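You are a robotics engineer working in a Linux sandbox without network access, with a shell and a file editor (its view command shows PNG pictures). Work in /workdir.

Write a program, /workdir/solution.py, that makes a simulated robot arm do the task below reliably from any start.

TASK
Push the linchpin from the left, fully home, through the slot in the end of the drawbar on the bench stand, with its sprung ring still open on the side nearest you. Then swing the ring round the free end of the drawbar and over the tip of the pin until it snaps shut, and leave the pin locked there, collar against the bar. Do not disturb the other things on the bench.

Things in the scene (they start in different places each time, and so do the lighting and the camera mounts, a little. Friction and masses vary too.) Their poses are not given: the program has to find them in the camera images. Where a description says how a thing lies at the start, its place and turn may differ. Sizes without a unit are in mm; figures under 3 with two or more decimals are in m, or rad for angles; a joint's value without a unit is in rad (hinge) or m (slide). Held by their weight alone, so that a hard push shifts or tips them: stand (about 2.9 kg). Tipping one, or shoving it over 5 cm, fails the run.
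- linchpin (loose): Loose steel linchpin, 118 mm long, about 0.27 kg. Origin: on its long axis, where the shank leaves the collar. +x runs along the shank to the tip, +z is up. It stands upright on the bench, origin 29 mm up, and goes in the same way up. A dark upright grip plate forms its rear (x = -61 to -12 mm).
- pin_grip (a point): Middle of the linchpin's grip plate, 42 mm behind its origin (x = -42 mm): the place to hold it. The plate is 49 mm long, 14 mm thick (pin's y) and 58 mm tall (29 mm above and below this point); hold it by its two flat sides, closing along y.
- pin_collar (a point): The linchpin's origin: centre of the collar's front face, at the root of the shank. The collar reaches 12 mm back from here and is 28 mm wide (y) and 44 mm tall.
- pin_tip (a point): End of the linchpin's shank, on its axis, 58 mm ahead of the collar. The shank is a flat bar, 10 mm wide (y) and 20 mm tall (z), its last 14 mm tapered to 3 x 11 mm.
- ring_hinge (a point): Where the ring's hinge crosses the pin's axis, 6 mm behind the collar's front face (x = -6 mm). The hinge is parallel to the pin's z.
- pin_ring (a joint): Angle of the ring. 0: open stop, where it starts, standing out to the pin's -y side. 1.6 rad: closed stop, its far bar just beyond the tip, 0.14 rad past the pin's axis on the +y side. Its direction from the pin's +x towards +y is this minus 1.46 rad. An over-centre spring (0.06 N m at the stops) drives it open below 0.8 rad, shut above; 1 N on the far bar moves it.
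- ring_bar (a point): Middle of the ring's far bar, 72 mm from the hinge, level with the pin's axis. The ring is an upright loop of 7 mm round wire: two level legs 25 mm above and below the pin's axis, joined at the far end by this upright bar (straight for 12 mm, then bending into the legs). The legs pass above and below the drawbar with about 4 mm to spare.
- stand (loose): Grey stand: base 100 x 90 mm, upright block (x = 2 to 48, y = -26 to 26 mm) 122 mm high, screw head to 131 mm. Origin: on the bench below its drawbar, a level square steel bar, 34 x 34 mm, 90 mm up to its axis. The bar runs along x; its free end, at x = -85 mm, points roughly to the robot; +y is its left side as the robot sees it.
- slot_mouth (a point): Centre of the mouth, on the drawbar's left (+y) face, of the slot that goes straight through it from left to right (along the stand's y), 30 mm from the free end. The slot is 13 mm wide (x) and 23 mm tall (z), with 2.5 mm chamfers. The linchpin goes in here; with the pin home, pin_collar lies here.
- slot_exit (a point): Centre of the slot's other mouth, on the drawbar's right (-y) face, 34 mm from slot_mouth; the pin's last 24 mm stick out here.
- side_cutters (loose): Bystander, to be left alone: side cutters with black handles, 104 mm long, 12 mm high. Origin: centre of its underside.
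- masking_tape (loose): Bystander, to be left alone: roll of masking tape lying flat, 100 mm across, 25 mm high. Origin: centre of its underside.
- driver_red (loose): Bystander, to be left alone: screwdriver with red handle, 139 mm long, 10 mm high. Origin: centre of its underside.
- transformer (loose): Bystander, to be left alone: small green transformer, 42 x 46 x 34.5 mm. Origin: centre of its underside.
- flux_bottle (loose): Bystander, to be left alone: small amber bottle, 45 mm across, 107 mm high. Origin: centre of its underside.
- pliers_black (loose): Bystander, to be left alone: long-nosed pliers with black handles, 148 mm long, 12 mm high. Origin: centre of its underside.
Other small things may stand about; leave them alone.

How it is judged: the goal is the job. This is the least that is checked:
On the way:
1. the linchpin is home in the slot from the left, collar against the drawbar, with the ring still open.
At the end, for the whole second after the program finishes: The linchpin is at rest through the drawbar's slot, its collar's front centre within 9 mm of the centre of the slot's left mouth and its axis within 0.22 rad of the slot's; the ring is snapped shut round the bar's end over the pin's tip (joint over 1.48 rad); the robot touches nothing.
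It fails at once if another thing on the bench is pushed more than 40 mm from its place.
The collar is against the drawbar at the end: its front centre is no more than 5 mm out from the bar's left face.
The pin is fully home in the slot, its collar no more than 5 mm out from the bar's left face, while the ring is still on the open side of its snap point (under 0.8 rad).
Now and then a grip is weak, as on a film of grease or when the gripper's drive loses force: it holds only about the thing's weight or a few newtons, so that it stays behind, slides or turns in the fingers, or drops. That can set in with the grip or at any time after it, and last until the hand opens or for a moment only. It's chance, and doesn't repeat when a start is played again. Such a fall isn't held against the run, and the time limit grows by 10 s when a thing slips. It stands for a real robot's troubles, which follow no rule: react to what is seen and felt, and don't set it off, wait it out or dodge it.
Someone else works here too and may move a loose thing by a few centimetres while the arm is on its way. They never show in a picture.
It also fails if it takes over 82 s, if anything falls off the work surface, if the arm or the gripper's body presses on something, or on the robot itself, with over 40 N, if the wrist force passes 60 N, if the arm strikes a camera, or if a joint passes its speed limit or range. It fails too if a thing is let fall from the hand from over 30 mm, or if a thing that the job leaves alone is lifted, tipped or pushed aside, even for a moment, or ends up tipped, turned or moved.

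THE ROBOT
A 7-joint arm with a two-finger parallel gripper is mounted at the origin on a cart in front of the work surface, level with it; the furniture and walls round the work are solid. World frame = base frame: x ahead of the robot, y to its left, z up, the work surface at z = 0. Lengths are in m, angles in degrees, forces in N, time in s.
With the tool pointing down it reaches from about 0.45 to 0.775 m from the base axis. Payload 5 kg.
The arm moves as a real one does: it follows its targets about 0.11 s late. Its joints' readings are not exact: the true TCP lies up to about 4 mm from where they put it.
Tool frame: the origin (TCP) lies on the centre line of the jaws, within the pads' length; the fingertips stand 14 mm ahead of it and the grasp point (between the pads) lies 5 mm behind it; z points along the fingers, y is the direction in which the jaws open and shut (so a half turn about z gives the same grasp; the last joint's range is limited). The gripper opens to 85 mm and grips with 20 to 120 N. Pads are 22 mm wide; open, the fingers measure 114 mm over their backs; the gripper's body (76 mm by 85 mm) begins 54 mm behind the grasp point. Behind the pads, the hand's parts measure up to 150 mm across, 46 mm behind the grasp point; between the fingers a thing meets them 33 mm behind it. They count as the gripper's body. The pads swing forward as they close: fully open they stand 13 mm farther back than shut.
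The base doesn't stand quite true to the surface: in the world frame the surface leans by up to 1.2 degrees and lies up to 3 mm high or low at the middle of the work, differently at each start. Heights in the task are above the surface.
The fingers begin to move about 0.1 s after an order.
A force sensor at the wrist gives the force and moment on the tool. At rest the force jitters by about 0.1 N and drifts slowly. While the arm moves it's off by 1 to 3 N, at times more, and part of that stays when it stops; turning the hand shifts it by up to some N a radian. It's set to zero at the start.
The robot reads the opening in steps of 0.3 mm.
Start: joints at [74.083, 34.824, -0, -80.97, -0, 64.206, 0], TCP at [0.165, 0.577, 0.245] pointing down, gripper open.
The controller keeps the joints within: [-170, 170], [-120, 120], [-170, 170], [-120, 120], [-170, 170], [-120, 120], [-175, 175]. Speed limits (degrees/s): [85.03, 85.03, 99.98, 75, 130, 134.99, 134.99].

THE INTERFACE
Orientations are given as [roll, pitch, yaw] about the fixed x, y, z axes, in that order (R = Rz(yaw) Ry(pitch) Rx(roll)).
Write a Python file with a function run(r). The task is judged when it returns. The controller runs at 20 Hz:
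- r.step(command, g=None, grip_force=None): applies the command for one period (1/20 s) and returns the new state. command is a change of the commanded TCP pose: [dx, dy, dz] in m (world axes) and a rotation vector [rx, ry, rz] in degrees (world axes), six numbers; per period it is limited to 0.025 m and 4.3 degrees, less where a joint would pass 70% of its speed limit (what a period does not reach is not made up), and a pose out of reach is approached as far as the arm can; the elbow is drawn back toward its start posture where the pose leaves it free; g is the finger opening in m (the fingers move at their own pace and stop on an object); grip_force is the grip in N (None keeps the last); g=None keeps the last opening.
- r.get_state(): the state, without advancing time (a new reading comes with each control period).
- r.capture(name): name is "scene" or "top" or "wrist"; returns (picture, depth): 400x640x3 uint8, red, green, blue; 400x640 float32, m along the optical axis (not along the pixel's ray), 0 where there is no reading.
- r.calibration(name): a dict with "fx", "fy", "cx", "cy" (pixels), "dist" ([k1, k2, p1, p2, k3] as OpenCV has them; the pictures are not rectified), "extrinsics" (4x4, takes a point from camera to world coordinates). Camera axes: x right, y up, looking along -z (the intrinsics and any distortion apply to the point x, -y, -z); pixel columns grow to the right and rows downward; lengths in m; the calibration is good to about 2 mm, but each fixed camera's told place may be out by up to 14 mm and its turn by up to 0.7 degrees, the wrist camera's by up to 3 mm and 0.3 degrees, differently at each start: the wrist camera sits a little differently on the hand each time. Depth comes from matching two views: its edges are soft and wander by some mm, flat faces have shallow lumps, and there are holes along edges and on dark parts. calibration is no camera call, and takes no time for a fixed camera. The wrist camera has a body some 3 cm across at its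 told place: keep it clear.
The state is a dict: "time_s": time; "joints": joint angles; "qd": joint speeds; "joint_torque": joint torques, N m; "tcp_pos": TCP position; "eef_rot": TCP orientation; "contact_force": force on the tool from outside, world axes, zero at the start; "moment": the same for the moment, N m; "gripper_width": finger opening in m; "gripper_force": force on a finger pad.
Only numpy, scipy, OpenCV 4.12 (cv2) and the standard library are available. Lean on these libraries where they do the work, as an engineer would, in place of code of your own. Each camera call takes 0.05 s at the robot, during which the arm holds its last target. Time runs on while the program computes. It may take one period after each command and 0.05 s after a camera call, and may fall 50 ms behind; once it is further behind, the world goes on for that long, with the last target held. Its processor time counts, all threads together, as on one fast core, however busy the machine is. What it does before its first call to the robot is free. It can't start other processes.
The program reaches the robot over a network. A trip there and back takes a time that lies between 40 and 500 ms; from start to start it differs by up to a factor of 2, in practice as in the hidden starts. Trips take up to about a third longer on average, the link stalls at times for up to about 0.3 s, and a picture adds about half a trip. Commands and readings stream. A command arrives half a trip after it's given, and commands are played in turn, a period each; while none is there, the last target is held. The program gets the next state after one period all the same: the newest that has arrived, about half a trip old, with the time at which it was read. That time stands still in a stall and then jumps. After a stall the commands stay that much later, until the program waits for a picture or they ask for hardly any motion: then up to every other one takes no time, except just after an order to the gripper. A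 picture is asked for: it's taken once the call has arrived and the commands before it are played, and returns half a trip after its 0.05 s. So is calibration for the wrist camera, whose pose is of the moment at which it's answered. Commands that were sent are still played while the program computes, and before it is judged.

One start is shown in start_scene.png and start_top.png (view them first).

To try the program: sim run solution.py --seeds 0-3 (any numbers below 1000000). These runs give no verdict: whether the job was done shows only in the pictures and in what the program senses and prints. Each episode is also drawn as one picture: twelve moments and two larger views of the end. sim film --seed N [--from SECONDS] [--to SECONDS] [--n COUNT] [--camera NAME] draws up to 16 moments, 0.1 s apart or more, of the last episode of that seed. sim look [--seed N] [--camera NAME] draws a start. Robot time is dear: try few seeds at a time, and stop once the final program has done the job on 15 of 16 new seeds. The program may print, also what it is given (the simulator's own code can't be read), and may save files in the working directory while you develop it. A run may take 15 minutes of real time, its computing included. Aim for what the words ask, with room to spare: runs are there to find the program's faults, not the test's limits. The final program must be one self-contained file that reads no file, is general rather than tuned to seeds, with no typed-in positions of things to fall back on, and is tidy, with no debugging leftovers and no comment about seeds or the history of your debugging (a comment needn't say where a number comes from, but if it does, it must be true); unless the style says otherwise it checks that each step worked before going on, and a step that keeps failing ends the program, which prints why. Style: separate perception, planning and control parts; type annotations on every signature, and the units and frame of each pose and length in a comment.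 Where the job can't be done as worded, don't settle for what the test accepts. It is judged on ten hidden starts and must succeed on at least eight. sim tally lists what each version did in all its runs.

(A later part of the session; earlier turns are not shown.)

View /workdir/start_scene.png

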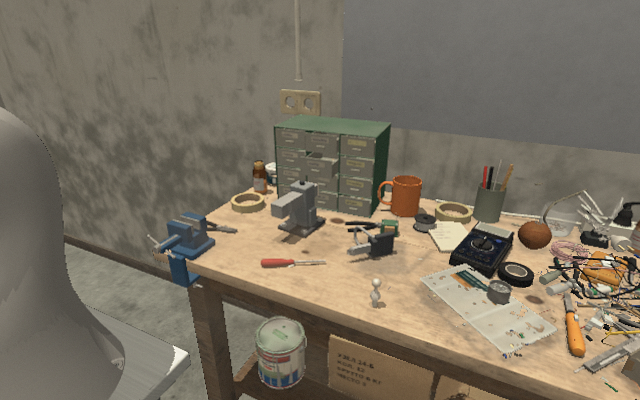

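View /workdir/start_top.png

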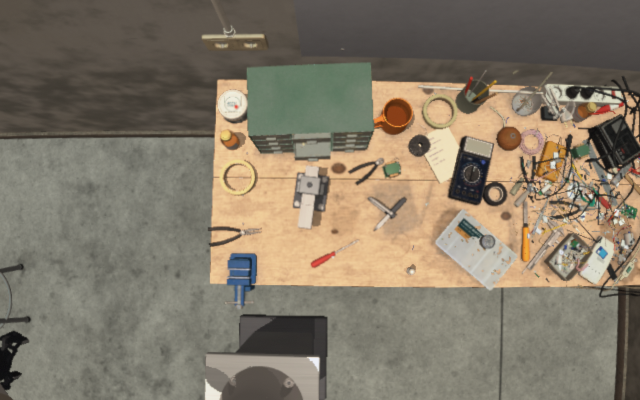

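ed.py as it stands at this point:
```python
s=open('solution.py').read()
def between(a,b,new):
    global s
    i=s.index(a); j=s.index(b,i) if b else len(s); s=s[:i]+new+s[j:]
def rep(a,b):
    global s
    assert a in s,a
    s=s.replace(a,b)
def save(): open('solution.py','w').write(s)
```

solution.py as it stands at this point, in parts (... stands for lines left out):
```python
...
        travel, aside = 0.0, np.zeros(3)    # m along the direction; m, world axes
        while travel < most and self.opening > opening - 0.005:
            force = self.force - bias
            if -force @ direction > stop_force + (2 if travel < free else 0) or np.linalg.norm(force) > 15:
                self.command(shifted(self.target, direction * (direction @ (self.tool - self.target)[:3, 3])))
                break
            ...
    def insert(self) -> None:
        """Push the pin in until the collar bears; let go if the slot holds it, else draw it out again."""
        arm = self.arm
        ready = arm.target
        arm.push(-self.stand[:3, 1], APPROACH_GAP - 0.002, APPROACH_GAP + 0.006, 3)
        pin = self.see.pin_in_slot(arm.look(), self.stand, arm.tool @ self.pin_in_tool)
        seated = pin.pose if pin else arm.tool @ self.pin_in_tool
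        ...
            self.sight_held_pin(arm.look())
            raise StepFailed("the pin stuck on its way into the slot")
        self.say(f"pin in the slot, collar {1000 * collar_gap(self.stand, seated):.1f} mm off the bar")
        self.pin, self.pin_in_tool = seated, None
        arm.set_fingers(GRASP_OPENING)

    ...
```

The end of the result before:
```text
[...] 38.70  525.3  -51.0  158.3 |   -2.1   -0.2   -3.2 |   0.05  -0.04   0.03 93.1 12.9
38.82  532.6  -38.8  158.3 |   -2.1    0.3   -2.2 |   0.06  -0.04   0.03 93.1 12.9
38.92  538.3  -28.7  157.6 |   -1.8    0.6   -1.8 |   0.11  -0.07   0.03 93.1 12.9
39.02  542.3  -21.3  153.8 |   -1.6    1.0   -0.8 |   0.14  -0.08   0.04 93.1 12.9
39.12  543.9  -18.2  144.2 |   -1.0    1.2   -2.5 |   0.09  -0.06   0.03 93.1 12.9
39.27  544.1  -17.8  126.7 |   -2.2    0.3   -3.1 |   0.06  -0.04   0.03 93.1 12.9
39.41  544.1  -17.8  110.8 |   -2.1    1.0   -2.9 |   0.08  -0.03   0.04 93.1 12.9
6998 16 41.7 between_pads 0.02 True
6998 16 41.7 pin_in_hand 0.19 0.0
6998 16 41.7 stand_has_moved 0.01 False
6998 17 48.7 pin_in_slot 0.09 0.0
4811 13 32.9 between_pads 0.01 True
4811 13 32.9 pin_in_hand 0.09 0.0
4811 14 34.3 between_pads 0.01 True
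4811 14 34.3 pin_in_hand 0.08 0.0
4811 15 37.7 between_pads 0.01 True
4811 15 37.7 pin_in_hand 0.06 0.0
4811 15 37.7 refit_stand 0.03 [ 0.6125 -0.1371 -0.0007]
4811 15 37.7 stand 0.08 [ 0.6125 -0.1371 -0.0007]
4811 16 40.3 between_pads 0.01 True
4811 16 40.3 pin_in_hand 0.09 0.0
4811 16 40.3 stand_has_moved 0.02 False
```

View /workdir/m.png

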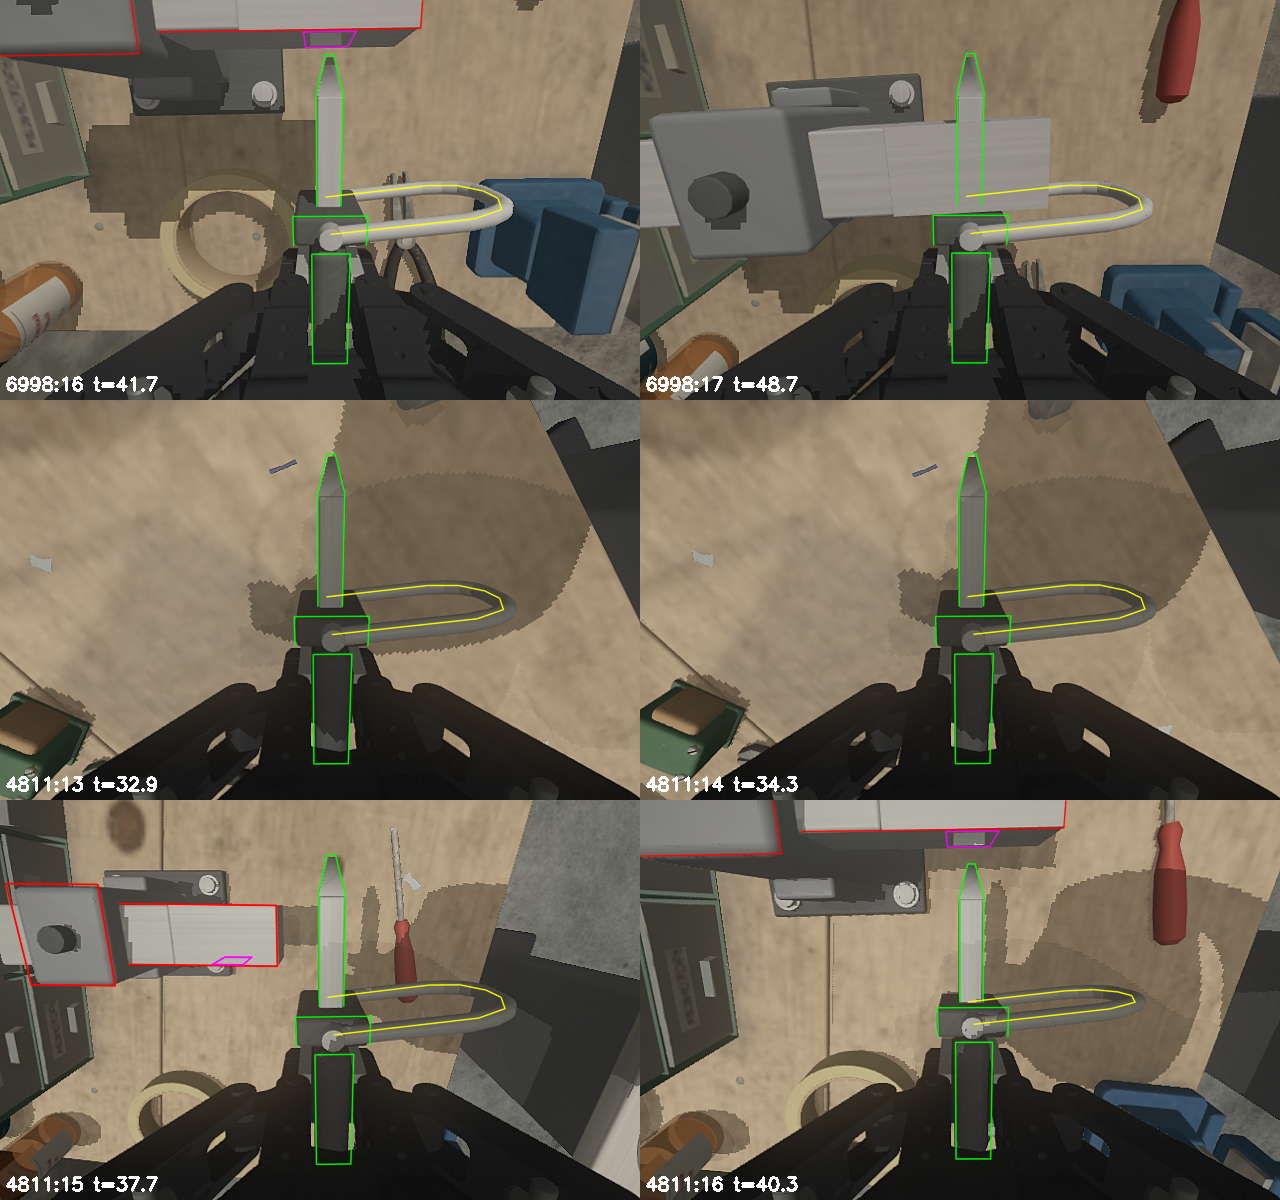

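```bash
cd /workdir; python3 - <<'E'
from ed import *
rep("stop_force + (2 if travel < free else 0)","stop_force + (1 if travel < free else 0)")
between("        ready = arm.target\n","        self.pin, self.pin_in_tool = seated",'''        ready, gap = arm.target, APPROACH_GAP    # world; m from the collar to the bar
        for _ in range(2):
            arm.push(-self.stand[:3, 1], gap - 0.0015, gap + 0.005, 1.5)
            pin = self.see.pin_in_slot(arm.look(), self.stand, arm.tool @ self.pin_in_tool)
            seated = pin.pose if pin else arm.tool @ self.pin_in_tool    # world
            gap = collar_gap(self.stand, seated)
            if not (0 < gap < SAFE_GAP and arm.grips(2 * PLATE[2])):
                break
        if gap > SAFE_GAP or not (pin or arm.grips(2 * PLATE[2])):
            arm.move(ready, speed=0.04)
            self.sight_held_pin(arm.look())
            raise StepFailed("the pin stuck on its way into the slot")
        self.say(f"pin in the slot, collar {1000 * gap:.1f} mm off the bar")
''')
save()
E
awk 'length>120{print FILENAME": "FNR}' solution.py; sed -n 1,560p solution.py
```

```bash
cd /workdir; sed -n '800,$p' solution.py
```

```text
solution.py: 502
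solution.py: 765
"""Put a linchpin through the drawbar's slot and snap its ring shut.

Conventions: lengths in m, angles in rad, forces in N and times in s, unless a
comment says otherwise. A Pose is a 4x4 matrix that takes points from the frame
it is named after to the world (robot base) frame; `a_in_b` takes them to frame b.

  pin frame:   origin at the collar's front centre, +x to the tip, +z up
  stand frame: origin on the bench, the bar's free end at -x, +y left, +z up
  tool frame:  origin at the TCP, +z along the fingers, +x to the wrist camera
"""
from __future__ import annotations

from dataclasses import dataclass, replace
from typing import Any, Callable, Iterable, Sequence

import cv2
import numpy as np
from scipy.optimize import least_squares
from scipy.spatial import cKDTree
from scipy.spatial.transform import Rotation

cv2.setNumThreads(1)

Array = np.ndarray
Pose = np.ndarray
Vector = Sequence[float] | np.ndarray


class StepFailed(Exception):
    """A step did not work; the message says why."""


class GripLost(StepFailed):
    """The pin is not in the hand, or sits too badly in it to go on."""


# =============================================================================
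# Geometry and the shapes of the parts
# =============================================================================

# Pin frame, m. A box is (x from, x to, half width in y, half height in z).
PLATE = (-0.061, -0.012, 0.007, 0.029)
COLLAR = (-0.012, 0.0, 0.014, 0.022)
SHANK = (0.0, 0.044, 0.005, 0.010)    # up to where the taper begins
PIN_TIP_X = 0.058
HINGE_X = -0.006
RING_REACH = 0.072               # m, hinge to far bar
RING_HALF_HEIGHT = 0.025         # m, pin axis to a leg
RING_BEND = 0.019                # m, radius between a leg and the far bar
RING_WIRE = 0.0035               # m, radius of the wire
RING_OFFSET = -1.46              # rad from the pin's +x to the ring at its open stop
RING_SNAP, RING_SHUT, RING_STOP = 0.8, 1.48, 1.6    # rad, ring joint

# Stand frame, m.
BAR_END_X = -0.085
BAR_HALF = 0.017
BAR_AXIS_Z = 0.090
BAR_TOP_Z = BAR_AXIS_Z + BAR_HALF
BLOCK_X, BLOCK_HALF, BLOCK_TOP_Z = (0.002, 0.048), 0.026, 0.122
SLOT_X = -0.055


def pose(xyz: Vector = (0, 0, 0), rotvec: Vector = (0, 0, 0)) -> Pose:
    """Pose from a position (m) and a rotation vector (rad) in the parent frame."""
    out = np.eye(4)
    out[:3, :3] = Rotation.from_rotvec(rotvec).as_matrix()
    out[:3, 3] = xyz
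    return out


def inv(frame: Pose) -> Pose:
    """The parent frame's pose in the frame."""
    return np.linalg.inv(frame)


def apply(frame: Pose, points: Vector) -> Array:
    """Take points (m) from a frame to its parent frame."""
    return np.asarray(points) @ frame[:3, :3].T + frame[:3, 3]


def rotvec_of(frame: Pose) -> Array:
    """Rotation vector (rad) of a pose in its parent frame."""
    return Rotation.from_matrix(frame[:3, :3]).as_rotvec()


def shifted(frame: Pose, offset: Vector) -> Pose:
    """The pose moved by an offset (m) along its parent's axes."""
    return pose(offset) @ frame


def box_distance(p: Array, x0: float, x1: float, half_y: Array | float, half_z: Array | float) -> Array:
    """Signed distance (m) from points (m) to a box centred on their frame's x axis."""
    dx = np.abs(p[:, 0] - (x0 + x1) / 2) - (x1 - x0) / 2
    dy, dz = np.abs(p[:, 1]) - half_y, np.abs(p[:, 2]) - half_z
    outside = np.sqrt(np.maximum(dx, 0) ** 2 + np.maximum(dy, 0) ** 2 + np.maximum(dz, 0) ** 2)
    return outside + np.minimum(np.maximum(dx, np.maximum(dy, dz)), 0)


def body_distance(p: Array) -> Array:
    """Signed distance (m) from points (pin frame, m) to the pin without its ring."""
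    taper = np.clip((p[:, 0] - SHANK[1]) / (PIN_TIP_X - SHANK[1]), 0, 1)
    shank = box_distance(p, HINGE_X, PIN_TIP_X, SHANK[2] - 0.0035 * taper, SHANK[3] - 0.0045 * taper)
    return np.minimum(shank, np.minimum(box_distance(p, *PLATE), box_distance(p, *COLLAR)))


def ring_distance(p: Array, ring: float) -> Array:
    """Signed distance (m) from points (pin frame, m) to the ring at a joint angle (rad)."""
    c, s = np.cos(ring + RING_OFFSET), np.sin(ring + RING_OFFSET)
    x = p[:, 0] - HINGE_X
    along, across = c * x + s * p[:, 1], c * p[:, 1] - s * x
    a = along - (RING_REACH - RING_BEND)
    b = np.abs(p[:, 2]) - (RING_HALF_HEIGHT - RING_BEND)
    in_plane = np.hypot(np.maximum(a, 0), np.maximum(b, 0)) + np.minimum(np.maximum(a, b), 0) - RING_BEND
    return np.sqrt(in_plane ** 2 + across ** 2 + np.minimum(along, 0) ** 2) - RING_WIRE


def pin_distance(p: Array, ring: float) -> Array:
    """Signed distance (m) from points (pin frame, m) to the whole pin; ring in rad."""
    return np.minimum(body_distance(p), ring_distance(p, ring))


def stand_distance(p: Array) -> Array:
    """Signed distance (m) from points (stand frame, m) to the bar and its block."""
    bar = box_distance(p - [0, 0, BAR_AXIS_Z], BAR_END_X, 0.1, BAR_HALF, BAR_HALF)
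    return np.minimum(bar, box_distance(p, *BLOCK_X, BLOCK_HALF, BLOCK_TOP_Z))


def ring_in_pin(ring: float) -> Pose:
    """Frame at the hinge with +x towards the far bar, for a joint angle (rad)."""
    return pose((HINGE_X, 0, 0), (0, 0, ring + RING_OFFSET))


@dataclass
class Face:
    """A flat rectangle of a thing's surface."""
    pose: Pose                   # its middle in the thing's frame, z along its normal
    half_x: float                # m
    half_y: float                # m


def level_face(x0: float, x1: float, half_y: float, z: float) -> Face:
    """Face from x0 to x1 at height z, centred on y = 0; m in the thing's frame."""
    return Face(pose(((x0 + x1) / 2, 0, z)), (x1 - x0) / 2, half_y)


def pin_faces(ring: float) -> list[Face]:
    """The faces of the pin that show from its +z side, for a ring angle (rad)."""
    plate = level_face(PLATE[0] + 0.003, *PLATE[1:])    # short of its rounded corner
    taper = Face(pose((0.0503, 0, 0.008), (0, 0.31, 0)), 0.0065, 0.0035)
    leg = Face(ring_in_pin(ring) @ pose((0.027, 0, 0.0275)), 0.031, 0.0025)
    return [plate, level_face(*COLLAR), level_face(*SHANK), taper, leg]


def pin_side_faces() -> list[Face]:
    """The faces of the pin that show from its -y side, with the ring open."""
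    flats = [Face(pose(((x0 + x1) / 2, -half_y, 0), (np.pi / 2, 0, 0)), (x1 - x0) / 2, half_z)
             for x0, x1, half_y, half_z in (PLATE, COLLAR, SHANK)]
    return [*flats, Face(ring_in_pin(0) @ pose((RING_REACH + 0.0025, 0, 0), (0, np.pi / 2, 0)), 0.011, 0.0025)]


# Corners that bound the pin with its ring open: pin frame, m.
PIN_CORNERS = np.vstack([
    [(x, j * y, k * z) for x0, x1, y, z in (PLATE, COLLAR, SHANK) for x in (x0, x1) for j in (-1, 1) for k in (-1, 1)],
    [(PIN_TIP_X, 0, -0.0055), (PIN_TIP_X, 0, 0.0055)],
    apply(ring_in_pin(0), [(x, 0, k * z) for x, z in ((0.03, 0.0285), (0.06, 0.0285), (0.075, 0.01)) for k in (-1, 1)]),
])
# How the pin rests in the bench frame: upright, or toppled on to its +y side with the ring in the air.
UPRIGHT = pose((0, 0, PLATE[3]))
TOPPLED = pose((0, 0, 0.0155), (0, -0.142, 0)) @ pose(rotvec=(-np.pi / 2, 0, 0))

STAND_FACES = [level_face(BAR_END_X, BLOCK_X[0], BAR_HALF, BAR_TOP_Z), level_face(*BLOCK_X, BLOCK_HALF, BLOCK_TOP_Z)]
HOME_IN_STAND = pose((SLOT_X, BAR_HALF, BAR_AXIS_Z), (0, 0, -np.pi / 2))    # the pin when fully home


# =============================================================================
# Perception
# =============================================================================

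CELL = 0.003                     # m, side of a height map's cell
TEMPLATE_CELLS = 32              # cells from a template's middle to its border
ARM_RANGE = ((0.25, -0.62), (0.80, 0.30))    # world x, y corners (m) of the area searched


@dataclass
class View:
    """One depth picture."""
    points: Array                # (n, 3), world, m
    smooth: Array                # (n,), False on the smeared edges of things
    depth: Array                 # (rows, columns), m along the optical axis, 0 if unknown
    camera: Pose                 # camera in the world
    matrix: Array                # intrinsics, pixels
    distortion: Array

    def pixels(self, points: Array) -> Array:
        """Columns and rows at which world points (m) appear."""
        local = apply(inv(self.camera), points) * [1, -1, -1]
        return cv2.projectPoints(local, np.zeros(3), np.zeros(3), self.matrix, self.distortion)[0][:, 0]

    def only(self, keep: Array) -> View:
        """The view with just the marked points."""
        return replace(self, points=self.points[keep], smooth=self.smooth[keep])


@dataclass
class Pin:
    """A sighting of the linchpin."""
    pose: Pose                   # pin in the world
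    ring: float                  # rad, ring joint


class Lens:
    """Turns one camera's depth pictures into views."""

    def __init__(self, calibration: dict[str, Any], shape: tuple[int, ...]) -> None:
        c = calibration
        self.matrix = np.array([[c["fx"], 0, c["cx"]], [0, c["fy"], c["cy"]], [0, 0, 1]])
        self.distortion = np.asarray(c["dist"], float)
        pixels = np.dstack(np.meshgrid(np.arange(shape[1]), np.arange(shape[0]))).astype(np.float32)
        flat = cv2.undistortPoints(pixels.reshape(-1, 1, 2), self.matrix, self.distortion).reshape(*shape, 2)
        self.rays = np.dstack([flat[..., 0], -flat[..., 1], -np.ones(shape)])    # camera frame, per m of depth

    def view(self, depth: Array, camera: Pose) -> View:
        valid = depth > 0
        kernel = np.ones((3, 3), np.uint8)
        jump = cv2.dilate(depth, kernel) - cv2.erode(np.where(valid, depth, depth.max()), kernel)
        points = apply(camera, self.rays[valid] * depth[valid][:, None])
        smooth = (jump < 0.05 * depth) & (cv2.medianBlur(valid.astype(np.uint8), 3) > 0)
        return View(points, smooth[valid], depth, camera, self.matrix, self.distortion)


def in_arm_range(points: Array) -> Array:
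    """Which world points (m) lie over the area searched."""
    return np.all((points[:, :2] > ARM_RANGE[0]) & (points[:, :2] < ARM_RANGE[1]), axis=1)


def fit_bench(view: View) -> Pose:
    """Bench frame in the world: z normal to the surface, origin on it under the base axis."""
    p = view.points[::7]
    p = p[(np.abs(p[:, 2]) < 0.04) & in_arm_range(p)]
    if len(p) < 200:
        raise StepFailed("the bench is not in view")
    rows = np.c_[p[:, :2], np.ones(len(p))]
    plane = np.array([0, 0, np.median(p[:, 2])])
    for band in (0.012, 0.008, 0.005, 0.003, 0.002):    # m
        near = np.abs(rows @ plane - p[:, 2]) < band
        plane = np.linalg.lstsq(rows[near], p[near, 2], rcond=None)[0]
    return pose((0, 0, plane[2]), (plane[1], -plane[0], 0))


def height_map(points: Array, low: Vector, high: Vector) -> Array:
    """Greatest z (m) in each cell between two x, y corners (m); -1 where there is no point."""
    shape = np.rint(np.subtract(high, low) / CELL).astype(int) + 1
    cells = np.rint((points[:, :2] - low) / CELL).astype(int)
    inside = np.all((cells >= 0) & (cells < shape), axis=1)
    heights = np.full(shape, -1, np.float32)
    np.maximum.at(heights, tuple(cells[inside].T), np.maximum(points[inside, 2], 0).astype(np.float32))
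    return heights


def solid_points(distance: Callable[[Array], Array], low: Vector, high: Vector) -> Array:
    """Grid points (m, the shape's frame) that lie in a shape, between two corners (m)."""
    grid = np.stack(np.meshgrid(*(np.arange(a, b, 0.002) for a, b in zip(low, high))), -1).reshape(-1, 3)
    return grid[distance(grid) < 0.001]


class Outline:
    """Height templates of a thing that rests on the bench, one for each turn about the vertical."""

    def __init__(self, solid: Array, rest: Pose, yaws: Iterable[float]) -> None:
        """solid: points in the thing's frame (m); rest: the thing in the bench frame at yaw 0; yaws: rad."""
        half = TEMPLATE_CELLS * CELL
        self.templates = []
        for yaw in yaws:
            turned = pose(rotvec=(0, 0, yaw)) @ rest
            heights = np.maximum(height_map(apply(turned, solid), (-half, -half), (half, half)), 0)
            mask = cv2.dilate((heights > 0).astype(np.float32), np.ones((9, 9), np.uint8))
            self.templates.append((turned, cv2.GaussianBlur(heights, (0, 0), 1) * mask, mask))

    def find(self, view: View, bench: Pose, low: Vector, high: Vector) -> list[tuple[float, Pose]]:
        """For each turn, the best world pose between two x, y corners (m), sorted by misfit.

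        A misfit of 0 is an exact match and 1 is bare bench.
        """
        half = TEMPLATE_CELLS * CELL
        points = apply(inv(bench), view.points[view.smooth])
        heights = height_map(points[points[:, 2] < 0.15], np.subtract(low, half), np.add(high, half))
        heights = np.maximum(np.where(heights < 0, cv2.medianBlur(heights, 3), heights), 0)
        heights = cv2.GaussianBlur(heights, (0, 0), 1)
        matches = []
        for turned, template, mask in self.templates:
            misfit = 1 + (cv2.matchTemplate(heights ** 2, mask, cv2.TM_CCORR)
                          - 2 * cv2.matchTemplate(heights, template, cv2.TM_CCORR)) / np.sum(template ** 2)
            cell = np.unravel_index(misfit.argmin(), misfit.shape)
            matches.append((float(misfit[cell]), bench @ shifted(turned, (*(low + CELL * np.array(cell)), 0))))
        return sorted(matches, key=lambda match: match[0])


def fit_faces(points: Array, faces: Sequence[Face], guess: Pose, free: Sequence[int], gates: Sequence[float]) -> Pose:
    """Refine a thing's world pose so that world points (m) lie on its faces, centred between their edges.

    free: which of x, y, z and the turns about them (the thing's own axes) may change.
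    gates: for each round, how far (m) from a face a point may be and still count.
    """
    to_face = np.array([inv(face.pose) for face in faces])
    halves = np.array([(face.half_x, face.half_y, 0) for face in faces])
    cores = np.maximum(halves - 0.002, 0)    # points beyond a face's core pull it their way

    def nudge(values: Array) -> Pose:
        twist = np.zeros(6)
        twist[list(free)] = values
        return pose(twist[:3], twist[3:])

    def residuals(values: Array, local: Array, frames: Array, core: Array) -> Array:
        on_face = np.einsum("nij,nj->ni", frames[:, :3, :3], apply(nudge(values), local)) + frames[:, :3, 3]
        return 1000 * np.r_[(on_face - np.clip(on_face, -core, core)).ravel(), 0.01 * values]

    points = points[np.random.default_rng(0).permutation(len(points))]
    for gate in gates:
        local = apply(inv(guess), points[:1000 if gate > 0.003 else 4000])
        on_faces = local @ to_face[:, :3, :3].transpose(0, 2, 1) + to_face[:, None, :3, 3]
        distances = np.linalg.norm(np.maximum(np.abs(on_faces) - halves[:, None], 0), axis=2)
        near = distances.min(axis=0) < gate
        if np.sum(near) < 30:
            break
        owner = distances.argmin(axis=0)[near]
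        result = least_squares(residuals, np.zeros(len(free)), args=(local[near], to_face[owner], cores[owner]),
                               max_nfev=5, ftol=1e-3)
        guess = guess @ inv(nudge(result.x))
    return guess


def is_shown(view: View, faces: Sequence[Face], thing: Pose, least_share: float = 0.55) -> bool:
    """Whether the picture shows enough of the faces of a thing at that world pose, and sees through none."""
    grid = np.array([(x, y, -1) for x in np.linspace(-1, 1, 8) for y in (-1, 0, 1)])
    probes = np.vstack([apply(thing @ f.pose, grid * (f.half_x - 0.003, max(f.half_y - 0.004, 0), 0.002))
                        for f in faces])    # world, m, just under the faces
    pixels = np.clip(view.pixels(probes), -1, max(view.depth.shape)).astype(np.float32)
    seen = cv2.remap(view.depth, pixels.reshape(len(faces), -1, 2), None, cv2.INTER_NEAREST)    # 0 off the picture
    beyond = seen + apply(inv(view.camera), probes)[:, 2].reshape(seen.shape)    # m along the optical axis
    missing, present = beyond > 0.006, (beyond > -0.012) & (beyond <= 0.006)
    return bool(missing.mean(axis=1).max() < 0.3 and missing.mean() < 0.12 and present.mean() > least_share)


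def points_near(view: View, centre: Array, radius: float) -> Array:
    """The view's smooth points (world, m) in a cube of that half side (m) round a world point (m)."""
    return view.points[view.smooth & np.all(np.abs(view.points - centre) < radius, axis=1)]


def fit_ring(local: Array) -> float:
    """Ring joint angle (rad) that best fits points in the pin frame (m)."""
    radius = np.hypot(local[:, 0] - HINGE_X, local[:, 1])
    legs = local[(radius > 0.02) & (radius < 0.08) & (np.abs(np.abs(local[:, 2]) - 0.025) < 0.008)]
    legs = legs[::len(legs) // 500 + 1]
    angles = np.r_[0, np.arange(0.16, RING_STOP + 0.01, 0.02)]    # the spring does not leave it just off the open stop
    return float(max(angles, key=lambda ring: np.exp(-(ring_distance(legs, ring) / 0.0015) ** 2).sum()))


def fit_pin(view: View, points: Array, guess: Pose, ring: float, free: Sequence[int]) -> Pin | None:
    """Refine a guess of the pin's world pose and ring angle (rad) on world points (m) of the view."""
    guess = fit_faces(points, pin_faces(ring), guess, free, (0.012, 0.008, 0.005, 0.004))
    ring = fit_ring(apply(inv(guess), points))
    guess = fit_faces(points, pin_faces(ring), guess, free, (0.003, 0.0025))
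    return Pin(guess, ring) if is_shown(view, pin_faces(ring), guess) else None


def fit_toppled_pin(view: View, points: Array, guess: Pose) -> Pin | None:
    """Refine a guess of the world pose of the pin lying ring up, on world points (m) of the view.

    It may lie propped on something, so several tilts about the top of the ring are tried.
    """
    faces, top = pin_side_faces(), apply(ring_in_pin(0), (RING_REACH, 0, 0))    # top: pin frame, m
    offsets = points - apply(guess, top)    # world axes, m
    around = offsets[(np.hypot(offsets[:, 0], offsets[:, 1]) < 0.02) & (np.abs(offsets[:, 2]) < 0.025)]
    if len(around) < 20:
        return None
    crest = around[around[:, 2] > np.percentile(around[:, 2], 90) - 0.003]
    guess = shifted(guess, crest.mean(axis=0) - (0, 0, 0.002))
    fits = []
    for tilt in ((0, 0, 0), (0, 0, -0.2), (0, 0, -0.4), (0, 0, 0.2), (0.2, 0, 0), (-0.2, 0, 0)):    # rad
        start = fit_faces(points, faces, guess @ pose(top, tilt) @ pose(-top), (0, 1, 2, 4), (0.006, 0.004))
        fits.append(fit_faces(points, faces, start, range(6), (0.005, 0.004, 0.004, 0.0025)))
    best = max(fits, key=lambda fit: np.sum(np.abs(pin_distance(apply(inv(fit), points), 0)) < 0.0015))
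    return Pin(best, 0) if is_shown(view, faces, best, 0.75) else None


def without_hand(view: View, tool: Pose, opening: float) -> View:
    """The view less the points on the gripper, which is at a world pose and open by `opening` (m)."""
    x, y, z = apply(inv(tool), view.points).T
    if opening > 3 * PLATE[2]:    # open, so nothing is held
        fingers = (np.abs(x) < 0.03) & (np.abs(y) < 0.08) & (z < 0.02)
    else:
        fingers = ((np.abs(x) < 0.018) & (z < 0.018) & (np.abs(np.abs(y) - opening / 2 - 0.010) < 0.013)
                   | (np.abs(x) < 0.018) & (z < -0.012) & (np.abs(y) > opening / 2))
    body = (np.abs(x) < 0.026) & (z < -0.033) | (x < 0.045) & (z < -0.055)
    return view.only(~(fingers | body))


def without_stand(view: View, stand: Pose) -> View:
    """The view less the points on the bar and its block, for a stand at a world pose."""
    return view.only(stand_distance(apply(inv(stand), view.points)) > 0.008)


class Perception:
    """Finds the stand, the pin and the obstacles in views."""

    def __init__(self) -> None:
        stand = solid_points(stand_distance, (BAR_END_X, -0.03, 0.1), (0.07, 0.03, 0.125))
        self.stand_outline = Outline(stand, np.eye(4), np.radians(np.arange(-48, 49, 6)))
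        pin = solid_points(lambda p: pin_distance(p, 0), (-0.062, -0.08, -0.03), (0.06, 0.016, 0.03))
        yaws = np.radians(np.arange(0, 360, 8))
        self.upright_outline = Outline(pin, UPRIGHT, yaws)
        self.toppled_outline = Outline(pin, TOPPLED, yaws)

    def rough_stand(self, view: View) -> Pose:
        """The stand's world pose, good to a few cm, from the overhead view."""
        misfit, stand = self.stand_outline.find(view, fit_bench(view), *ARM_RANGE)[0]
        if misfit > 0.6:
            raise StepFailed("the stand is not to be seen on the bench")
        return stand

    def rough_pins(self, view: View) -> list[Pose]:
        """World poses at which the overhead view may show the pin, the likeliest first."""
        found: list[Pose] = []
        for _, pin in self.upright_outline.find(view, fit_bench(view), *ARM_RANGE):
            if all(np.linalg.norm((pin - other)[:3, 3]) > 0.08 for other in found):
                found.append(pin)
        return found[:3]

    def stand(self, view: View, guess: Pose) -> Pose:
        """The stand's world pose from a wrist view, looked for within some cm of the guess (world)."""
        _, rough = self.stand_outline.find(view, fit_bench(view), guess[:2, 3] - 0.07, guess[:2, 3] + 0.07)[0]
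        stand = self.refit_stand(view, rough)
        if not is_shown(view, STAND_FACES, stand):
            raise StepFailed("the stand is not where it was seen")
        return stand

    @staticmethod
    def refit_stand(view: View, stand: Pose) -> Pose:
        """Refine the stand's world pose, keeping it square to the bench."""
        points = points_near(view, apply(stand, (-0.02, 0, BAR_TOP_Z)), 0.09)
        for gates in ((0.010,), (0.005, 0.0025)):
            x, y, z = apply(inv(stand), points).T
            bar = (np.abs(z - BAR_TOP_Z) < 0.003) & (x < 0.01)
            block = (np.abs(z - BLOCK_TOP_Z) < 0.003) & (x > -0.01) & (x < 0.06)
            stand = fit_faces(points[(bar | block) & (np.abs(y) < 0.04)], STAND_FACES, stand, (0, 1, 2, 5), gates)
        return stand

    @staticmethod
    def stand_has_moved(view: View, stand: Pose) -> bool:
        """Whether a wrist view from the slot's side shows that the bar is not at that world pose."""
        x, y, z = apply(inv(stand), points_near(view, apply(stand, (SLOT_X, 0, BAR_TOP_Z)), 0.09)).T
        top = (np.abs(z - BAR_TOP_Z) < 0.003) & (y < BAR_HALF + 0.04) & (x < -0.01)
        if np.sum(top) < 200:    # no bar: that tells something only if its edge should be well in the picture
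            return bool(view.pixels(apply(stand, [(SLOT_X, BAR_HALF, BAR_TOP_Z)]))[0, 1] > 10)
        return bool(abs(np.percentile(x[top], 1) - BAR_END_X) > 0.005
                    or abs(np.percentile(y[top], 95) - BAR_HALF) > 0.004)

    def pin_on_bench(self, view: View, centre: Array, radius: float) -> Pin | None:
        """The pin in a wrist view, if it rests on the bench within a radius (m) of a world x, y (m)."""
        bench = fit_bench(view)
        matches = [(misfit, rough, outline) for outline in (self.upright_outline, self.toppled_outline)
                   for misfit, rough in outline.find(view, bench, centre - radius, centre + radius)[:8]]
        for _, rough, outline in sorted(matches, key=lambda match: match[0]):
            points = points_near(view, rough[:3, 3], 0.09)
            heights = apply(inv(bench), points)[:, 2]    # m above the bench
            if outline is self.upright_outline:
                pin = fit_pin(view, points[heights > 0.03], rough, 0, (0, 1, 2, 4, 5))
            else:
                pin = fit_toppled_pin(view, points[heights > 0.008], rough)
            if pin is not None:
                return pin
        return None

    @staticmethod
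    def newcomer(before: Sequence[View], after: Sequence[View]) -> Array | None:
        """World point (m) amid the largest low thing that has appeared in the fixed cameras' views."""
        fresh = []
        for old, new in zip(before, after):
            points = Perception.obstacles(new, 0.012)
            points = points[(points[:, 2] > 0) & (points[:, 2] < 0.11)]
            known = cKDTree(old.points[np.abs(old.points[:, 2]) < 0.14], balanced_tree=False)
            fresh.append(points[np.isinf(known.query(points, distance_upper_bound=0.009)[0])])
        points = np.vstack(fresh)
        crowd = max(cKDTree(points[:, :2]).query_ball_point(points[:, :2], 0.05), key=len, default=[])
        return points[crowd].mean(axis=0) if len(crowd) > 20 else None

    @staticmethod
    def pin_in_hand(view: View, tool: Pose, pin_in_tool: Pose) -> Pin | None:
        """The pin between the pads of the tool (world); it may have slid or turned from pin_in_tool."""
        points = points_near(view, tool[:3, 3], 0.13)
        for turn in (0, -0.25, 0.25, -0.5, 0.5, -0.75, -1.0, -1.25, -1.5):    # rad about the tool's y
            for slide in (0, 0.015, 0.03):                                    # m along the tool's z
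                guess = tool @ pose((0, 0, slide), (0, turn, 0)) @ pin_in_tool
                pin = fit_pin(view, points, guess, 0, (0, 1, 2, 4, 5))
                if pin is not None:
                    return fit_pin(view, points, pin.pose, 0, (0, 1, 2, 4, 5)) or pin
        return None

    @staticmethod
    def between_pads(view: View, tool: Pose) -> bool:
        """Whether a wrist view shows anything between the pads of the tool (world)."""
        return bool(np.sum(np.all(np.abs(apply(inv(tool), view.points)) < (0.035, 0.004, 0.03), axis=1) & view.smooth) > 100)

    @staticmethod
    def pin_in_slot(view: View, stand: Pose, guess: Pose) -> Pin | None:
        """The pin where it sticks in the bar, at or behind the guess; all poses in the world."""
        points = points_near(view, guess[:3, 3], 0.09)
        local = apply(inv(stand), points)
        points = points[(stand_distance(local) > 0.003) & (local[:, 2] > 0.05)]
        for back in (0, 0.008, 0.016):    # m along the pin
            start = guess @ pose((-back, 0, 0))
            pin = fit_pin(view, points, start, fit_ring(apply(inv(start), points)), range(6))
            if pin is not None:
                return fit_pin(view, points, pin.pose, pin.ring, range(6)) or pin
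        return None

    @staticmethod
    def obstacles(view: View, least_height: float, pin: Pose | None = None) -> Array:
        """World points (m) at least so high (m) over the bench, less those on a pin at a world pose."""
        points = view.points[view.smooth][::5]
        points = points[(apply(inv(fit_bench(view)), points)[:, 2] > least_height) & in_arm_range(points)]
        points = points[cKDTree(points).query(points, k=5)[0][:, -1] < 0.012]    # lone points are noise
        return points if pin is None else points[pin_distance(apply(inv(pin), points), 0) > 0.023]

    @staticmethod
    def void(view: View) -> Array:
        """World points (m) in the bench's plane that lie beyond its edges."""
        bench = fit_bench(view)
        eye, points = apply(inv(bench), view.camera[:3, 3]), apply(inv(bench), view.points[::23])
        rays = points[points[:, 2] < -0.05] - eye
        points = apply(bench, eye - rays * eye[2] / rays[:, 2:])
        return points[in_arm_range(points)]


# =============================================================================
# Planning
# =============================================================================

POINT_DOWN = pose(rotvec=(np.pi, 0, 0))
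# The tool in the pin frame: on the grip plate, towards the pin's centre of mass, camera over the shank.
GRASP_IN_PIN = pose((-0.033, 0, 0.003)) @ POINT_DOWN
SURVEY_Z = 0.22                  # m, world height of the TCP for wide views and empty travel
HOVER_Z = 0.095                  # m, world height of the TCP at which the fingers clear the upright pin
APPROACH_GAP = PIN_TIP_X + 0.006    # m from the collar to the bar before the tip goes in
PAD_HALF_WIDTH = 0.011           # m along the tool's x
PUSH_RADIUS = 0.068              # m from the hinge to the middle of the fingertips as they push the ring

SHOULDER = np.array([0, 0, 0.36])    # world, m
WRIST_TO_TCP = 0.286             # m
LEAST_FOLD, MOST_FOLD = 0.425, 0.78    # m from shoulder to wrist, within the elbow's range
WRIST_RANGE = np.radians(168)    # rad, turn of the tool either way from the arm's heading
# Balls that cover the fingers, hand, wrist and camera: x, y, z in the tool frame and radius, m.
HAND_BALLS = np.array([
    (0, -0.022, 0, 0.016), (0, 0.022, 0, 0.016), (0, -0.03, -0.025, 0.02), (0, 0.03, -0.025, 0.02),
    (0, -0.045, -0.055, 0.026), (0, 0.045, -0.055, 0.026), (0, 0, -0.1, 0.05), (0, 0, -0.15, 0.055),
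    (0, 0, -0.21, 0.07), (0, 0, -WRIST_TO_TCP, 0.1), (0.073, 0, -0.128, 0.035)])


def at_height(tool: Pose, z: float) -> Pose:
    """The world pose moved to a height (m)."""
```

```text
        grasps = self.ring_grasps(np.radians((0, -15, 15)))
        plan = roll and self.roomiest([Handling(grasp, [toppled, roll.pins[0]]) for grasp in grasps], -0.003)
        if plan is None:
            raise StepFailed("the pin has toppled where there is no room to stand it up")
        return plan

    def put_down(self, pin_in_tool: Pose) -> Pose:
        """World tool pose that holds a slipped pin on the bench, as near upright as the hand can lean."""
        nose_down = rotvec_of(GRASP_IN_PIN @ pin_in_tool)[1]    # rad
        tilted = pose((0, 0.015, 0), (0, nose_down - np.clip(nose_down, -0.5, 0.9), 0))    # pin in a spot's frame
        plan = self.roomiest([Handling(inv(pin_in_tool), [just_over(self.bench, spot @ tilted, 0)])
                              for spot in self.spots(np.radians((-90, -135, 90, 135, -45, 0)))], 0)
        if plan is None:
            raise StepFailed("there is no room to put the pin down")
        return plan.tools[0]


# =============================================================================
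# Control
# =============================================================================

PERIOD = 0.05                    # s
LIGHT_GRIP, FIRM_GRIP = 20.0, 90.0    # N
GRASP_OPENING = 0.045            # m
FAST, STEADY, SLOW = 0.45, 0.18, 0.07    # m/s
HOME_GAP = 0.0025                # m, the most that the collar may be seen to stand off the bar
SAFE_GAP = 0.018                 # m, collar gap up to which the slot holds the pin by itself
TRIES = 4
FIXED_CAMERAS = ("top", "scene")


class Arm:
    """Moves the tool and the fingers, and takes pictures."""

    def __init__(self, robot: Any) -> None:
        self.robot = robot
        self.state = robot.get_state()
        self.target = self.tool    # commanded tool pose, world
        self.lenses: dict[str, Lens] = {}

    @property
    def tool(self) -> Pose:
        """Measured tool pose, world."""
        rotation = Rotation.from_euler("xyz", self.state["eef_rot"], degrees=True)
        return pose(self.state["tcp_pos"], rotation.as_rotvec())

    @property
    def force(self) -> Array:
        """Force on the tool, N, world axes."""
        return np.asarray(self.state["contact_force"])

    @property
    def opening(self) -> float:
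        """Finger opening, m."""
        return float(self.state["gripper_width"])

    def command(self, target: Pose) -> None:
        """Ask for a nearby world tool pose for one period."""
        turn = np.degrees(rotvec_of(target @ inv(self.target)))
        self.state = self.robot.step([*(target[:3, 3] - self.target[:3, 3]), *turn])
        self.target = target

    def wait(self, duration: float) -> Array:
        """Hold still while the readings advance by a duration (s); returns their mean force (N, world axes)."""
        readings, end = [], self.state["time_s"] + duration
        while self.state["time_s"] < end:
            self.command(self.target)
            readings.append(self.force)
        return np.mean(readings, axis=0)

    def settle(self) -> bool:
        """Wait for the tool to reach the target; if it stops elsewhere, make that the target."""
        for _ in range(26):
            error = inv(self.target) @ self.tool
            if np.linalg.norm(error[:3, 3]) < 0.0005 and np.linalg.norm(rotvec_of(error)) < 0.003:
                return True
            self.command(self.target)
        self.target = self.tool
        return False

    def move(self, *waypoints: Pose, speed: float = FAST, max_force: float = 22.0) -> None:
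        """Pass world tool poses at up to `speed` (m/s); back off if the force changes by max_force (N)."""
        bias = self.force
        for _ in range(3):
            path = trajectory([self.target, *waypoints], speed, PERIOD)
            for index, target in enumerate(path):
                self.command(target)
                if np.linalg.norm(self.force - bias) > max_force:
                    for earlier in path[:index][:-13:-1]:
                        self.command(earlier)
                    self.settle()
                    raise StepFailed("the hand met something on its way")
            if self.settle():
                return
            if np.linalg.norm(self.force - bias) > max_force:
                raise StepFailed("the hand met something at the end of its move")
            waypoints = waypoints[-1:]
        raise StepFailed("the arm cannot reach the pose it needs")

    def hop(self, goal: Pose, speed: float = FAST) -> None:
        """Go to a world tool pose, crossing at its height or the present one, whichever is greater."""
        z = max(self.target[2, 3], goal[2, 3])    # world, m
        self.move(at_height(self.target, z), at_height(goal, z), goal, speed=speed)

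    def order_fingers(self, opening: float, force: float = LIGHT_GRIP) -> None:
        """Start the fingers towards an opening (m) with a grip force (N)."""
        self.state = self.robot.step([0.0] * 6, opening, force)

    def set_fingers(self, opening: float) -> None:
        """Move the fingers to an opening (m), or until they close on something."""
        closing = opening < self.opening
        self.order_fingers(opening)
        pressing = 0
        for _ in range(36):
            self.command(self.target)
            pressing = pressing + 1 if closing and self.state["gripper_force"] > 1 else 0
            if abs(self.opening - opening) < 0.0015 or pressing > 2:
                return

    def grip(self, thickness: float) -> bool:
        """Close gently; if the fingers meet something of that thickness (m), squeeze it and return True."""
        self.set_fingers(thickness + 0.004)
        self.set_fingers(0)
        if not self.grips(thickness):
            return False
        self.order_fingers(0, FIRM_GRIP)
        self.wait(0.3)
        return True

    def grips(self, thickness: float) -> bool:
        """Whether the fingers stand as they would on something of that thickness (m)."""
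        return abs(self.opening - thickness) < 0.003

    def push(self, direction: Array, free: float, most: float, stop_force: float) -> None:
        """Advance along a world unit vector, yielding sideways, until it is resisted by stop_force (N).

        It goes briskly for the distance expected to be free (m), then creeps up to `most` (m).
        It ends early if the fingers lose what they hold.
        """
        bias, start, opening = self.wait(0.2), self.target[:3, 3], self.opening
        travel, aside = 0.0, np.zeros(3)    # m along the direction; m, world axes
        while travel < most and self.opening > opening - 0.005:
            force = self.force - bias
            if -force @ direction > stop_force + (1 if travel < free else 0) or np.linalg.norm(force) > 15:
                self.command(shifted(self.target, direction * (direction @ (self.tool - self.target)[:3, 3])))
                break
            side = force - direction * (force @ direction)
            side = side - np.clip(side, -1.2, 1.2)    # N; less than this may be the sensor's error
            speed = np.clip(3 * (free - travel), 0.004, 0.008 if side.any() else 0.02)    # m/s
            travel += speed * PERIOD
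            aside = np.clip(aside + np.clip(0.001 * side, -0.004, 0.004) * PERIOD, -0.005, 0.005)
            self.command(shifted(self.target, start + travel * direction + aside - self.target[:3, 3]))
        self.settle()

    def look(self, camera: str = "wrist") -> View:
        """A view from the named camera, with the gripper's own points left out."""
        _, depth = self.robot.capture(camera)
        calibration = self.robot.calibration(camera)
        self.state = self.robot.get_state()
        if camera not in self.lenses:
            self.lenses[camera] = Lens(calibration, depth.shape)
        view = self.lenses[camera].view(depth, np.asarray(calibration["extrinsics"]))
        return without_hand(view, self.tool, self.opening)


class Job:
    """The steps of the task, each checked before the next."""

    def __init__(self, robot: Any) -> None:
        self.see = Perception()
        self.arm = Arm(robot)
        self.first_views = [self.arm.look(camera) for camera in FIXED_CAMERAS]
        overhead = self.first_views[0]
        self.stand = self.see.rough_stand(overhead)      # world, latest estimate
        self.haunts = self.see.rough_pins(overhead)      # world poses near which to look for the pin
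        self.pin = self.haunts[0]                        # world, where it last rested
        self.mislaid = False                             # whether it may have gone somewhere else since
        self.spot: Pose | None = None                    # world, where it stood before it was first touched
        self.bench = np.eye(4)                           # bench frame in the world, latest estimate
        self.obstacles = np.vstack([self.see.obstacles(overhead, 0.02, self.pin),
                                    self.see.void(overhead)])    # world points, m
        self.pin_in_tool: Pose | None = None             # latest estimate; None while the hand is empty

    def say(self, text: str) -> None:
        print(f"{self.arm.state['time_s']:5.1f} s  {text}")

    def run(self) -> None:
        self.arm.order_fingers(GRASP_OPENING)
        self.persist("finding the stand", self.survey_stand)
        self.persist("putting the pin in", self.seat_pin)
        self.persist("locking the pin", self.lock_pin)
        self.say("done: the pin is home and its ring is shut")

    def persist(self, name: str, step: Callable[[], None]) -> None:
        """Do a step, trying again a few times if it fails."""
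        reason = ""
        for _ in range(TRIES):
            try:
                return step()
            except StepFailed as failure:
                reason = str(failure)
                self.say(f"{name}: {reason}")
        raise StepFailed(f"{name} failed {TRIES} times, last because {reason}")

    def survey_stand(self) -> None:
        self.arm.hop(stand_survey(self.stand, pin_lookout(self.pin, SURVEY_Z)))
        self.stand = self.see.stand(self.arm.look(), self.stand)

    def seat_pin(self) -> None:
        """Bring the pin, from the bench or from the hand, into the slot and let go of it."""
        try:
            if self.pin_in_tool is None:
                self.pick_up()
            self.line_up()
            self.insert()
        except GripLost:
            self.put_back()
            raise

    # ---- Getting the pin into the hand

    def find_pin(self) -> View:
        """Look from above at the places where the pin may rest; returns the view that shows it."""
        if self.mislaid:
            self.arm.hop(at_height(self.arm.target, max(self.arm.target[2, 3], SURVEY_Z - 0.04)))
            point = self.see.newcomer(self.first_views, [self.arm.look(camera) for camera in FIXED_CAMERAS])
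            if point is not None:
                self.haunts = [shifted(TOPPLED, point), self.pin]
        for haunt in self.haunts:
            self.arm.hop(search_lookout(haunt, self.arm.target))
            view = self.arm.look()
            pin = self.see.pin_on_bench(without_stand(view, self.stand), haunt[:2, 3], 0.08)
            if pin is not None:
                self.note_rest(pin.pose)
                self.bench = fit_bench(view)
                if self.spot is None:
                    self.spot = pin.pose
                    self.obstacles = np.vstack([self.obstacles, self.see.obstacles(view, 0.006, pin.pose)])
                return view
        self.mislaid = True
        raise StepFailed("the pin is not to be seen on the bench with its ring open")

    def note_rest(self, pin: Pose) -> None:
        """Remember the world pose at which the pin rests on the bench."""
        self.pin, self.haunts, self.mislaid = pin, [pin], False

    def pick_up(self) -> None:
        arm = self.arm
        arm.order_fingers(GRASP_OPENING)
        for _ in range(TRIES):
            view = self.find_pin()
            if not is_toppled(self.pin):
                break
            self.right_pin(view)
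        else:
            raise StepFailed("the pin will not stand upright")
        for _ in range(TRIES):
            expected = self.pin
            if not all(clear_of_stand(self.stand, pin_lookout(expected, z)) for z in (HOVER_Z, expected[2, 3])):
                raise StepFailed("the pin stands too close to the stand for the hand")
            arm.hop(pin_lookout(expected, HOVER_Z))
            pin = self.see.pin_on_bench(without_stand(arm.look(), self.stand), expected[:2, 3], 0.06)
            if pin is None or is_toppled(pin.pose):
                raise StepFailed("the pin does not stand where it was seen")
            self.note_rest(pin.pose)
            if slip_between(expected, pin.pose) < 0.008:
                break
        grasp = reachable(self.pin @ GRASP_IN_PIN)
        arm.move(at_height(grasp, HOVER_Z - 0.005), grasp, speed=SLOW, max_force=8)
        if not arm.grip(2 * PLATE[2]):
            arm.set_fingers(GRASP_OPENING)
            raise StepFailed("the fingers did not close on the grip plate")
        self.pin_in_tool = inv(GRASP_IN_PIN)
        self.sight_held_pin(arm.look())
        arm.move(shifted(grasp, (0, 0, 0.015)), speed=SLOW, max_force=35)
        if self.sight_held_pin(arm.look()) > 0.004:
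            raise GripLost("the pin slipped as it was lifted")
        self.say("pin in hand")
        shift = from_under_bar(self.stand, self.pin)
        if shift.any():
            arm.move(shifted(arm.target, shift), speed=SLOW, max_force=8)

    def holding(self, view: View) -> bool:
        """Whether both the finger opening and a wrist view say that the pin is in the hand."""
        return self.arm.opening > PLATE[2] and self.see.between_pads(view, self.arm.tool)

    def sight_held_pin(self, view: View) -> float:
        """Update the pin's pose in the hand; returns how far (m) it has slipped."""
        if not self.holding(view):
            raise GripLost("the pin has dropped out of the hand")
        pin = self.see.pin_in_hand(view, self.arm.tool, self.pin_in_tool)
        if pin is None:
            raise GripLost("the pin is not to be seen in the hand with its ring open")
        before, self.pin_in_tool = self.pin_in_tool, inv(self.arm.tool) @ pin.pose
        if not fit_to_insert(self.pin_in_tool):
            raise GripLost("the pin has slipped too far in the hand")
        return slip_between(before, self.pin_in_tool)

    # ---- Recovering from a slip

    def put_back(self) -> None:
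        """Empty the hand: set the pin on the bench if it is still held, else note that it has fallen."""
        arm = self.arm
        away = np.linalg.norm((arm.target - self.pin @ GRASP_IN_PIN)[:2, 3]) > 0.03
        if away and self.holding(arm.look()):
            place = RecoveryPlanner(self.bench, self.spot, self.obstacles).put_down(self.pin_in_tool)
            arm.move(*round_the_stand(self.stand, arm.target, at_height(place, SURVEY_Z)), speed=STEADY)
        if self.lower_pin():
            self.note_rest(arm.target @ self.pin_in_tool)
            arm.set_fingers(2 * PLATE[2] + 0.004)    # the loose pads keep it upright while it settles
            arm.wait(0.3)
        else:
            self.mislaid = bool(away)
        self.pin_in_tool = None
        arm.set_fingers(GRASP_OPENING)

    def lower_pin(self) -> bool:
        """Bring the held pin down on the bench; False if it is no longer in the hand."""
        arm = self.arm
        for space, speed in ((0.02, STEADY), (0.0015, 0.04)):    # m under the pin, m/s
            view = arm.look()
            if not self.holding(view):
                return False
            pin = self.see.pin_in_hand(view, arm.tool, self.pin_in_tool)
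            if pin is None:    # it hangs in some unknown way, so feel for the bench
                level = (self.pin @ GRASP_IN_PIN)[2, 3]    # world height of the TCP if it hung straight, m
                arm.move(at_height(arm.target, min(arm.target[2, 3], level + 0.09)), speed=STEADY)
                arm.push(np.array([0, 0, -1.0]), 0, arm.target[2, 3] - level, 3)
                break
            self.pin_in_tool = inv(arm.tool) @ pin.pose
            lowered = just_over(self.bench, pin.pose, space) @ inv(self.pin_in_tool)
            if lowered[2, 3] < arm.target[2, 3]:
                arm.move(lowered, speed=speed)
        return True

    def right_pin(self, view: View) -> None:
        """Take the toppled pin by its ring and stand it up, or first lay it where there is room for that."""
        arm = self.arm
        planner = RecoveryPlanner(self.bench, self.spot,
                                  np.vstack([self.obstacles, self.see.obstacles(view, 0.006, self.pin)]))
        roll = planner.stand_up(self.pin)
        plan = roll or planner.fetch_out(self.pin)
        self.say("standing the toppled pin up" if roll else "moving the toppled pin into the open")
        first, *onward = plan.tools
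        back_off = pose((0, 0, -0.035))    # tool frame, m
        arm.hop(first @ back_off)
        arm.move(first, speed=SLOW, max_force=8)
        try:
            if not arm.grip(2 * RING_WIRE):
                raise StepFailed("the fingers did not close on the ring")
            if roll:
                arm.move(*onward, speed=SLOW)
            else:
                lifted = shifted(first, (0, 0, 0.012))
                clear = shifted(lifted, from_under_bar(self.stand, self.pin))
                arm.move(lifted, clear, *round_the_stand(self.stand, clear, at_height(onward[0], SURVEY_Z - 0.02)),
                         shifted(onward[0], (0, 0, 0.003)), speed=0.15)
            self.haunts = [plan.pins[-1], self.pin]
        finally:
            arm.set_fingers(GRASP_OPENING)
        arm.move(arm.target @ back_off, speed=STEADY)

    # ---- Putting the pin in

    def line_up(self) -> None:
        """Measure the stand and the held pin in one picture, and bring the tip before the slot."""
        arm = self.arm
        arm.move(*round_the_stand(self.stand, arm.target, stand_lookout(self.stand)), speed=STEADY)
        for _ in range(TRIES):
            view, expected = arm.look(), self.stand
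            self.sight_held_pin(view)
            try:
                self.stand = self.see.stand(view, expected)
            except StepFailed:
                arm.hop(reachable(stand_lookout(expected) @ pose((0, 0.03, -0.06))))
                self.stand = self.see.stand(arm.look(), expected)
            if np.linalg.norm((self.stand - expected)[:3, 3]) < 0.008:
                break
            arm.hop(stand_lookout(self.stand), STEADY)
        back = self.tool_for(APPROACH_GAP + 0.012)
        arm.move(at_height(back, arm.target[2, 3]), back, self.tool_for(APPROACH_GAP), speed=0.12, max_force=10)
        for _ in range(TRIES):
            view = arm.look()
            slip = self.sight_held_pin(view)
            if self.see.stand_has_moved(view, self.stand):
                raise StepFailed("the stand has moved")
            arm.move(self.tool_for(APPROACH_GAP), speed=SLOW, max_force=8)
            if slip < 0.002:
                return
        raise GripLost("the pin keeps slipping in the hand")

    def tool_for(self, gap: float) -> Pose:
        """World tool pose that holds the pin on the slot's axis, its collar a gap (m) from the bar."""
        return pin_before_slot(self.stand, gap) @ inv(self.pin_in_tool)

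    def insert(self) -> None:
        """Push the pin in until the collar bears; let go if the slot holds it, else draw it out again."""
        arm = self.arm
        ready, gap = arm.target, APPROACH_GAP    # world; m from the collar to the bar
        for _ in range(2):
            arm.push(-self.stand[:3, 1], gap - 0.0015, gap + 0.005, 1.5)
            pin = self.see.pin_in_slot(arm.look(), self.stand, arm.tool @ self.pin_in_tool)
            seated = pin.pose if pin else arm.tool @ self.pin_in_tool    # world
            gap = collar_gap(self.stand, seated)
            if not (0 < gap < SAFE_GAP and arm.grips(2 * PLATE[2])):
                break
        if gap > SAFE_GAP or not (pin or arm.grips(2 * PLATE[2])):
            arm.move(ready, speed=0.04)
            self.sight_held_pin(arm.look())
            raise StepFailed("the pin stuck on its way into the slot")
        self.say(f"pin in the slot, collar {1000 * gap:.1f} mm off the bar")
        self.pin, self.pin_in_tool = seated, None
        arm.set_fingers(GRASP_OPENING)

    # ---- Locking it

    def lock_pin(self) -> None:
        """See that the pin is home, then shut the ring and see that both hold."""
        pin = self.ensure_home()
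        if pin.ring < RING_SHUT:
            self.shut_ring(pin)
            if self.ensure_home().ring < RING_SHUT:
                raise StepFailed("the ring did not snap shut")

    def inspect(self) -> Pin:
        """Lift the hand clear and measure the pin in the bar."""
        self.arm.hop(slot_lookout(self.stand), STEADY)
        self.arm.set_fingers(GRASP_OPENING)
        view, before = self.arm.look(), self.stand
        self.stand = self.see.stand(view, before)
        pin = self.see.pin_in_slot(view, self.stand, self.stand @ inv(before) @ self.pin)
        if pin is None:
            raise StepFailed("the pin is not to be seen in the slot")
        self.pin = pin.pose
        self.say(f"collar {1000 * collar_gap(self.stand, pin.pose):.1f} mm off the bar, ring at {pin.ring:.2f} rad")
        return pin

    def ensure_home(self) -> Pin:
        """Measure the pin, and if its collar stands off the bar press it home with the fingertips."""
        pin = self.inspect()
        gap = collar_gap(self.stand, pin.pose)    # m
        if gap > HOME_GAP:
            space = 0.012    # m between the fingers and the plate as they come down
            start = behind_plate(self.stand, pin.pose, space)
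            self.lower_fingertips(start)
            self.arm.push(-self.stand[:3, 1], space - 0.006, space + gap + 0.003, 8)
            self.arm.move(start, speed=SLOW)
            self.pin = shifted(pin.pose, -gap * self.stand[:3, 1])
            pin = self.inspect()
            if collar_gap(self.stand, pin.pose) > HOME_GAP:
                raise StepFailed("the collar is not against the bar")
        return pin

    def shut_ring(self, pin: Pin) -> None:
        """Push the ring well past its snap point; its spring does the rest."""
        sweep = ring_sweep(self.stand, pin, RING_SNAP + 0.45)
        self.lower_fingertips(sweep[0])
        self.arm.move(*sweep[1:], speed=0.05, max_force=10)

    def lower_fingertips(self, goal: Pose) -> None:
        """Shut the empty fingers and bring them down to a world tool pose."""
        self.arm.order_fingers(0)
        self.arm.move(at_height(goal, self.arm.target[2, 3]), speed=STEADY)
        self.arm.set_fingers(0)
        self.arm.move(goal, speed=SLOW, max_force=8)


def run(r: Any) -> None:
    try:
        Job(r).run()
    except StepFailed as failure:
        print(f"Stopped: {failure}.")
```

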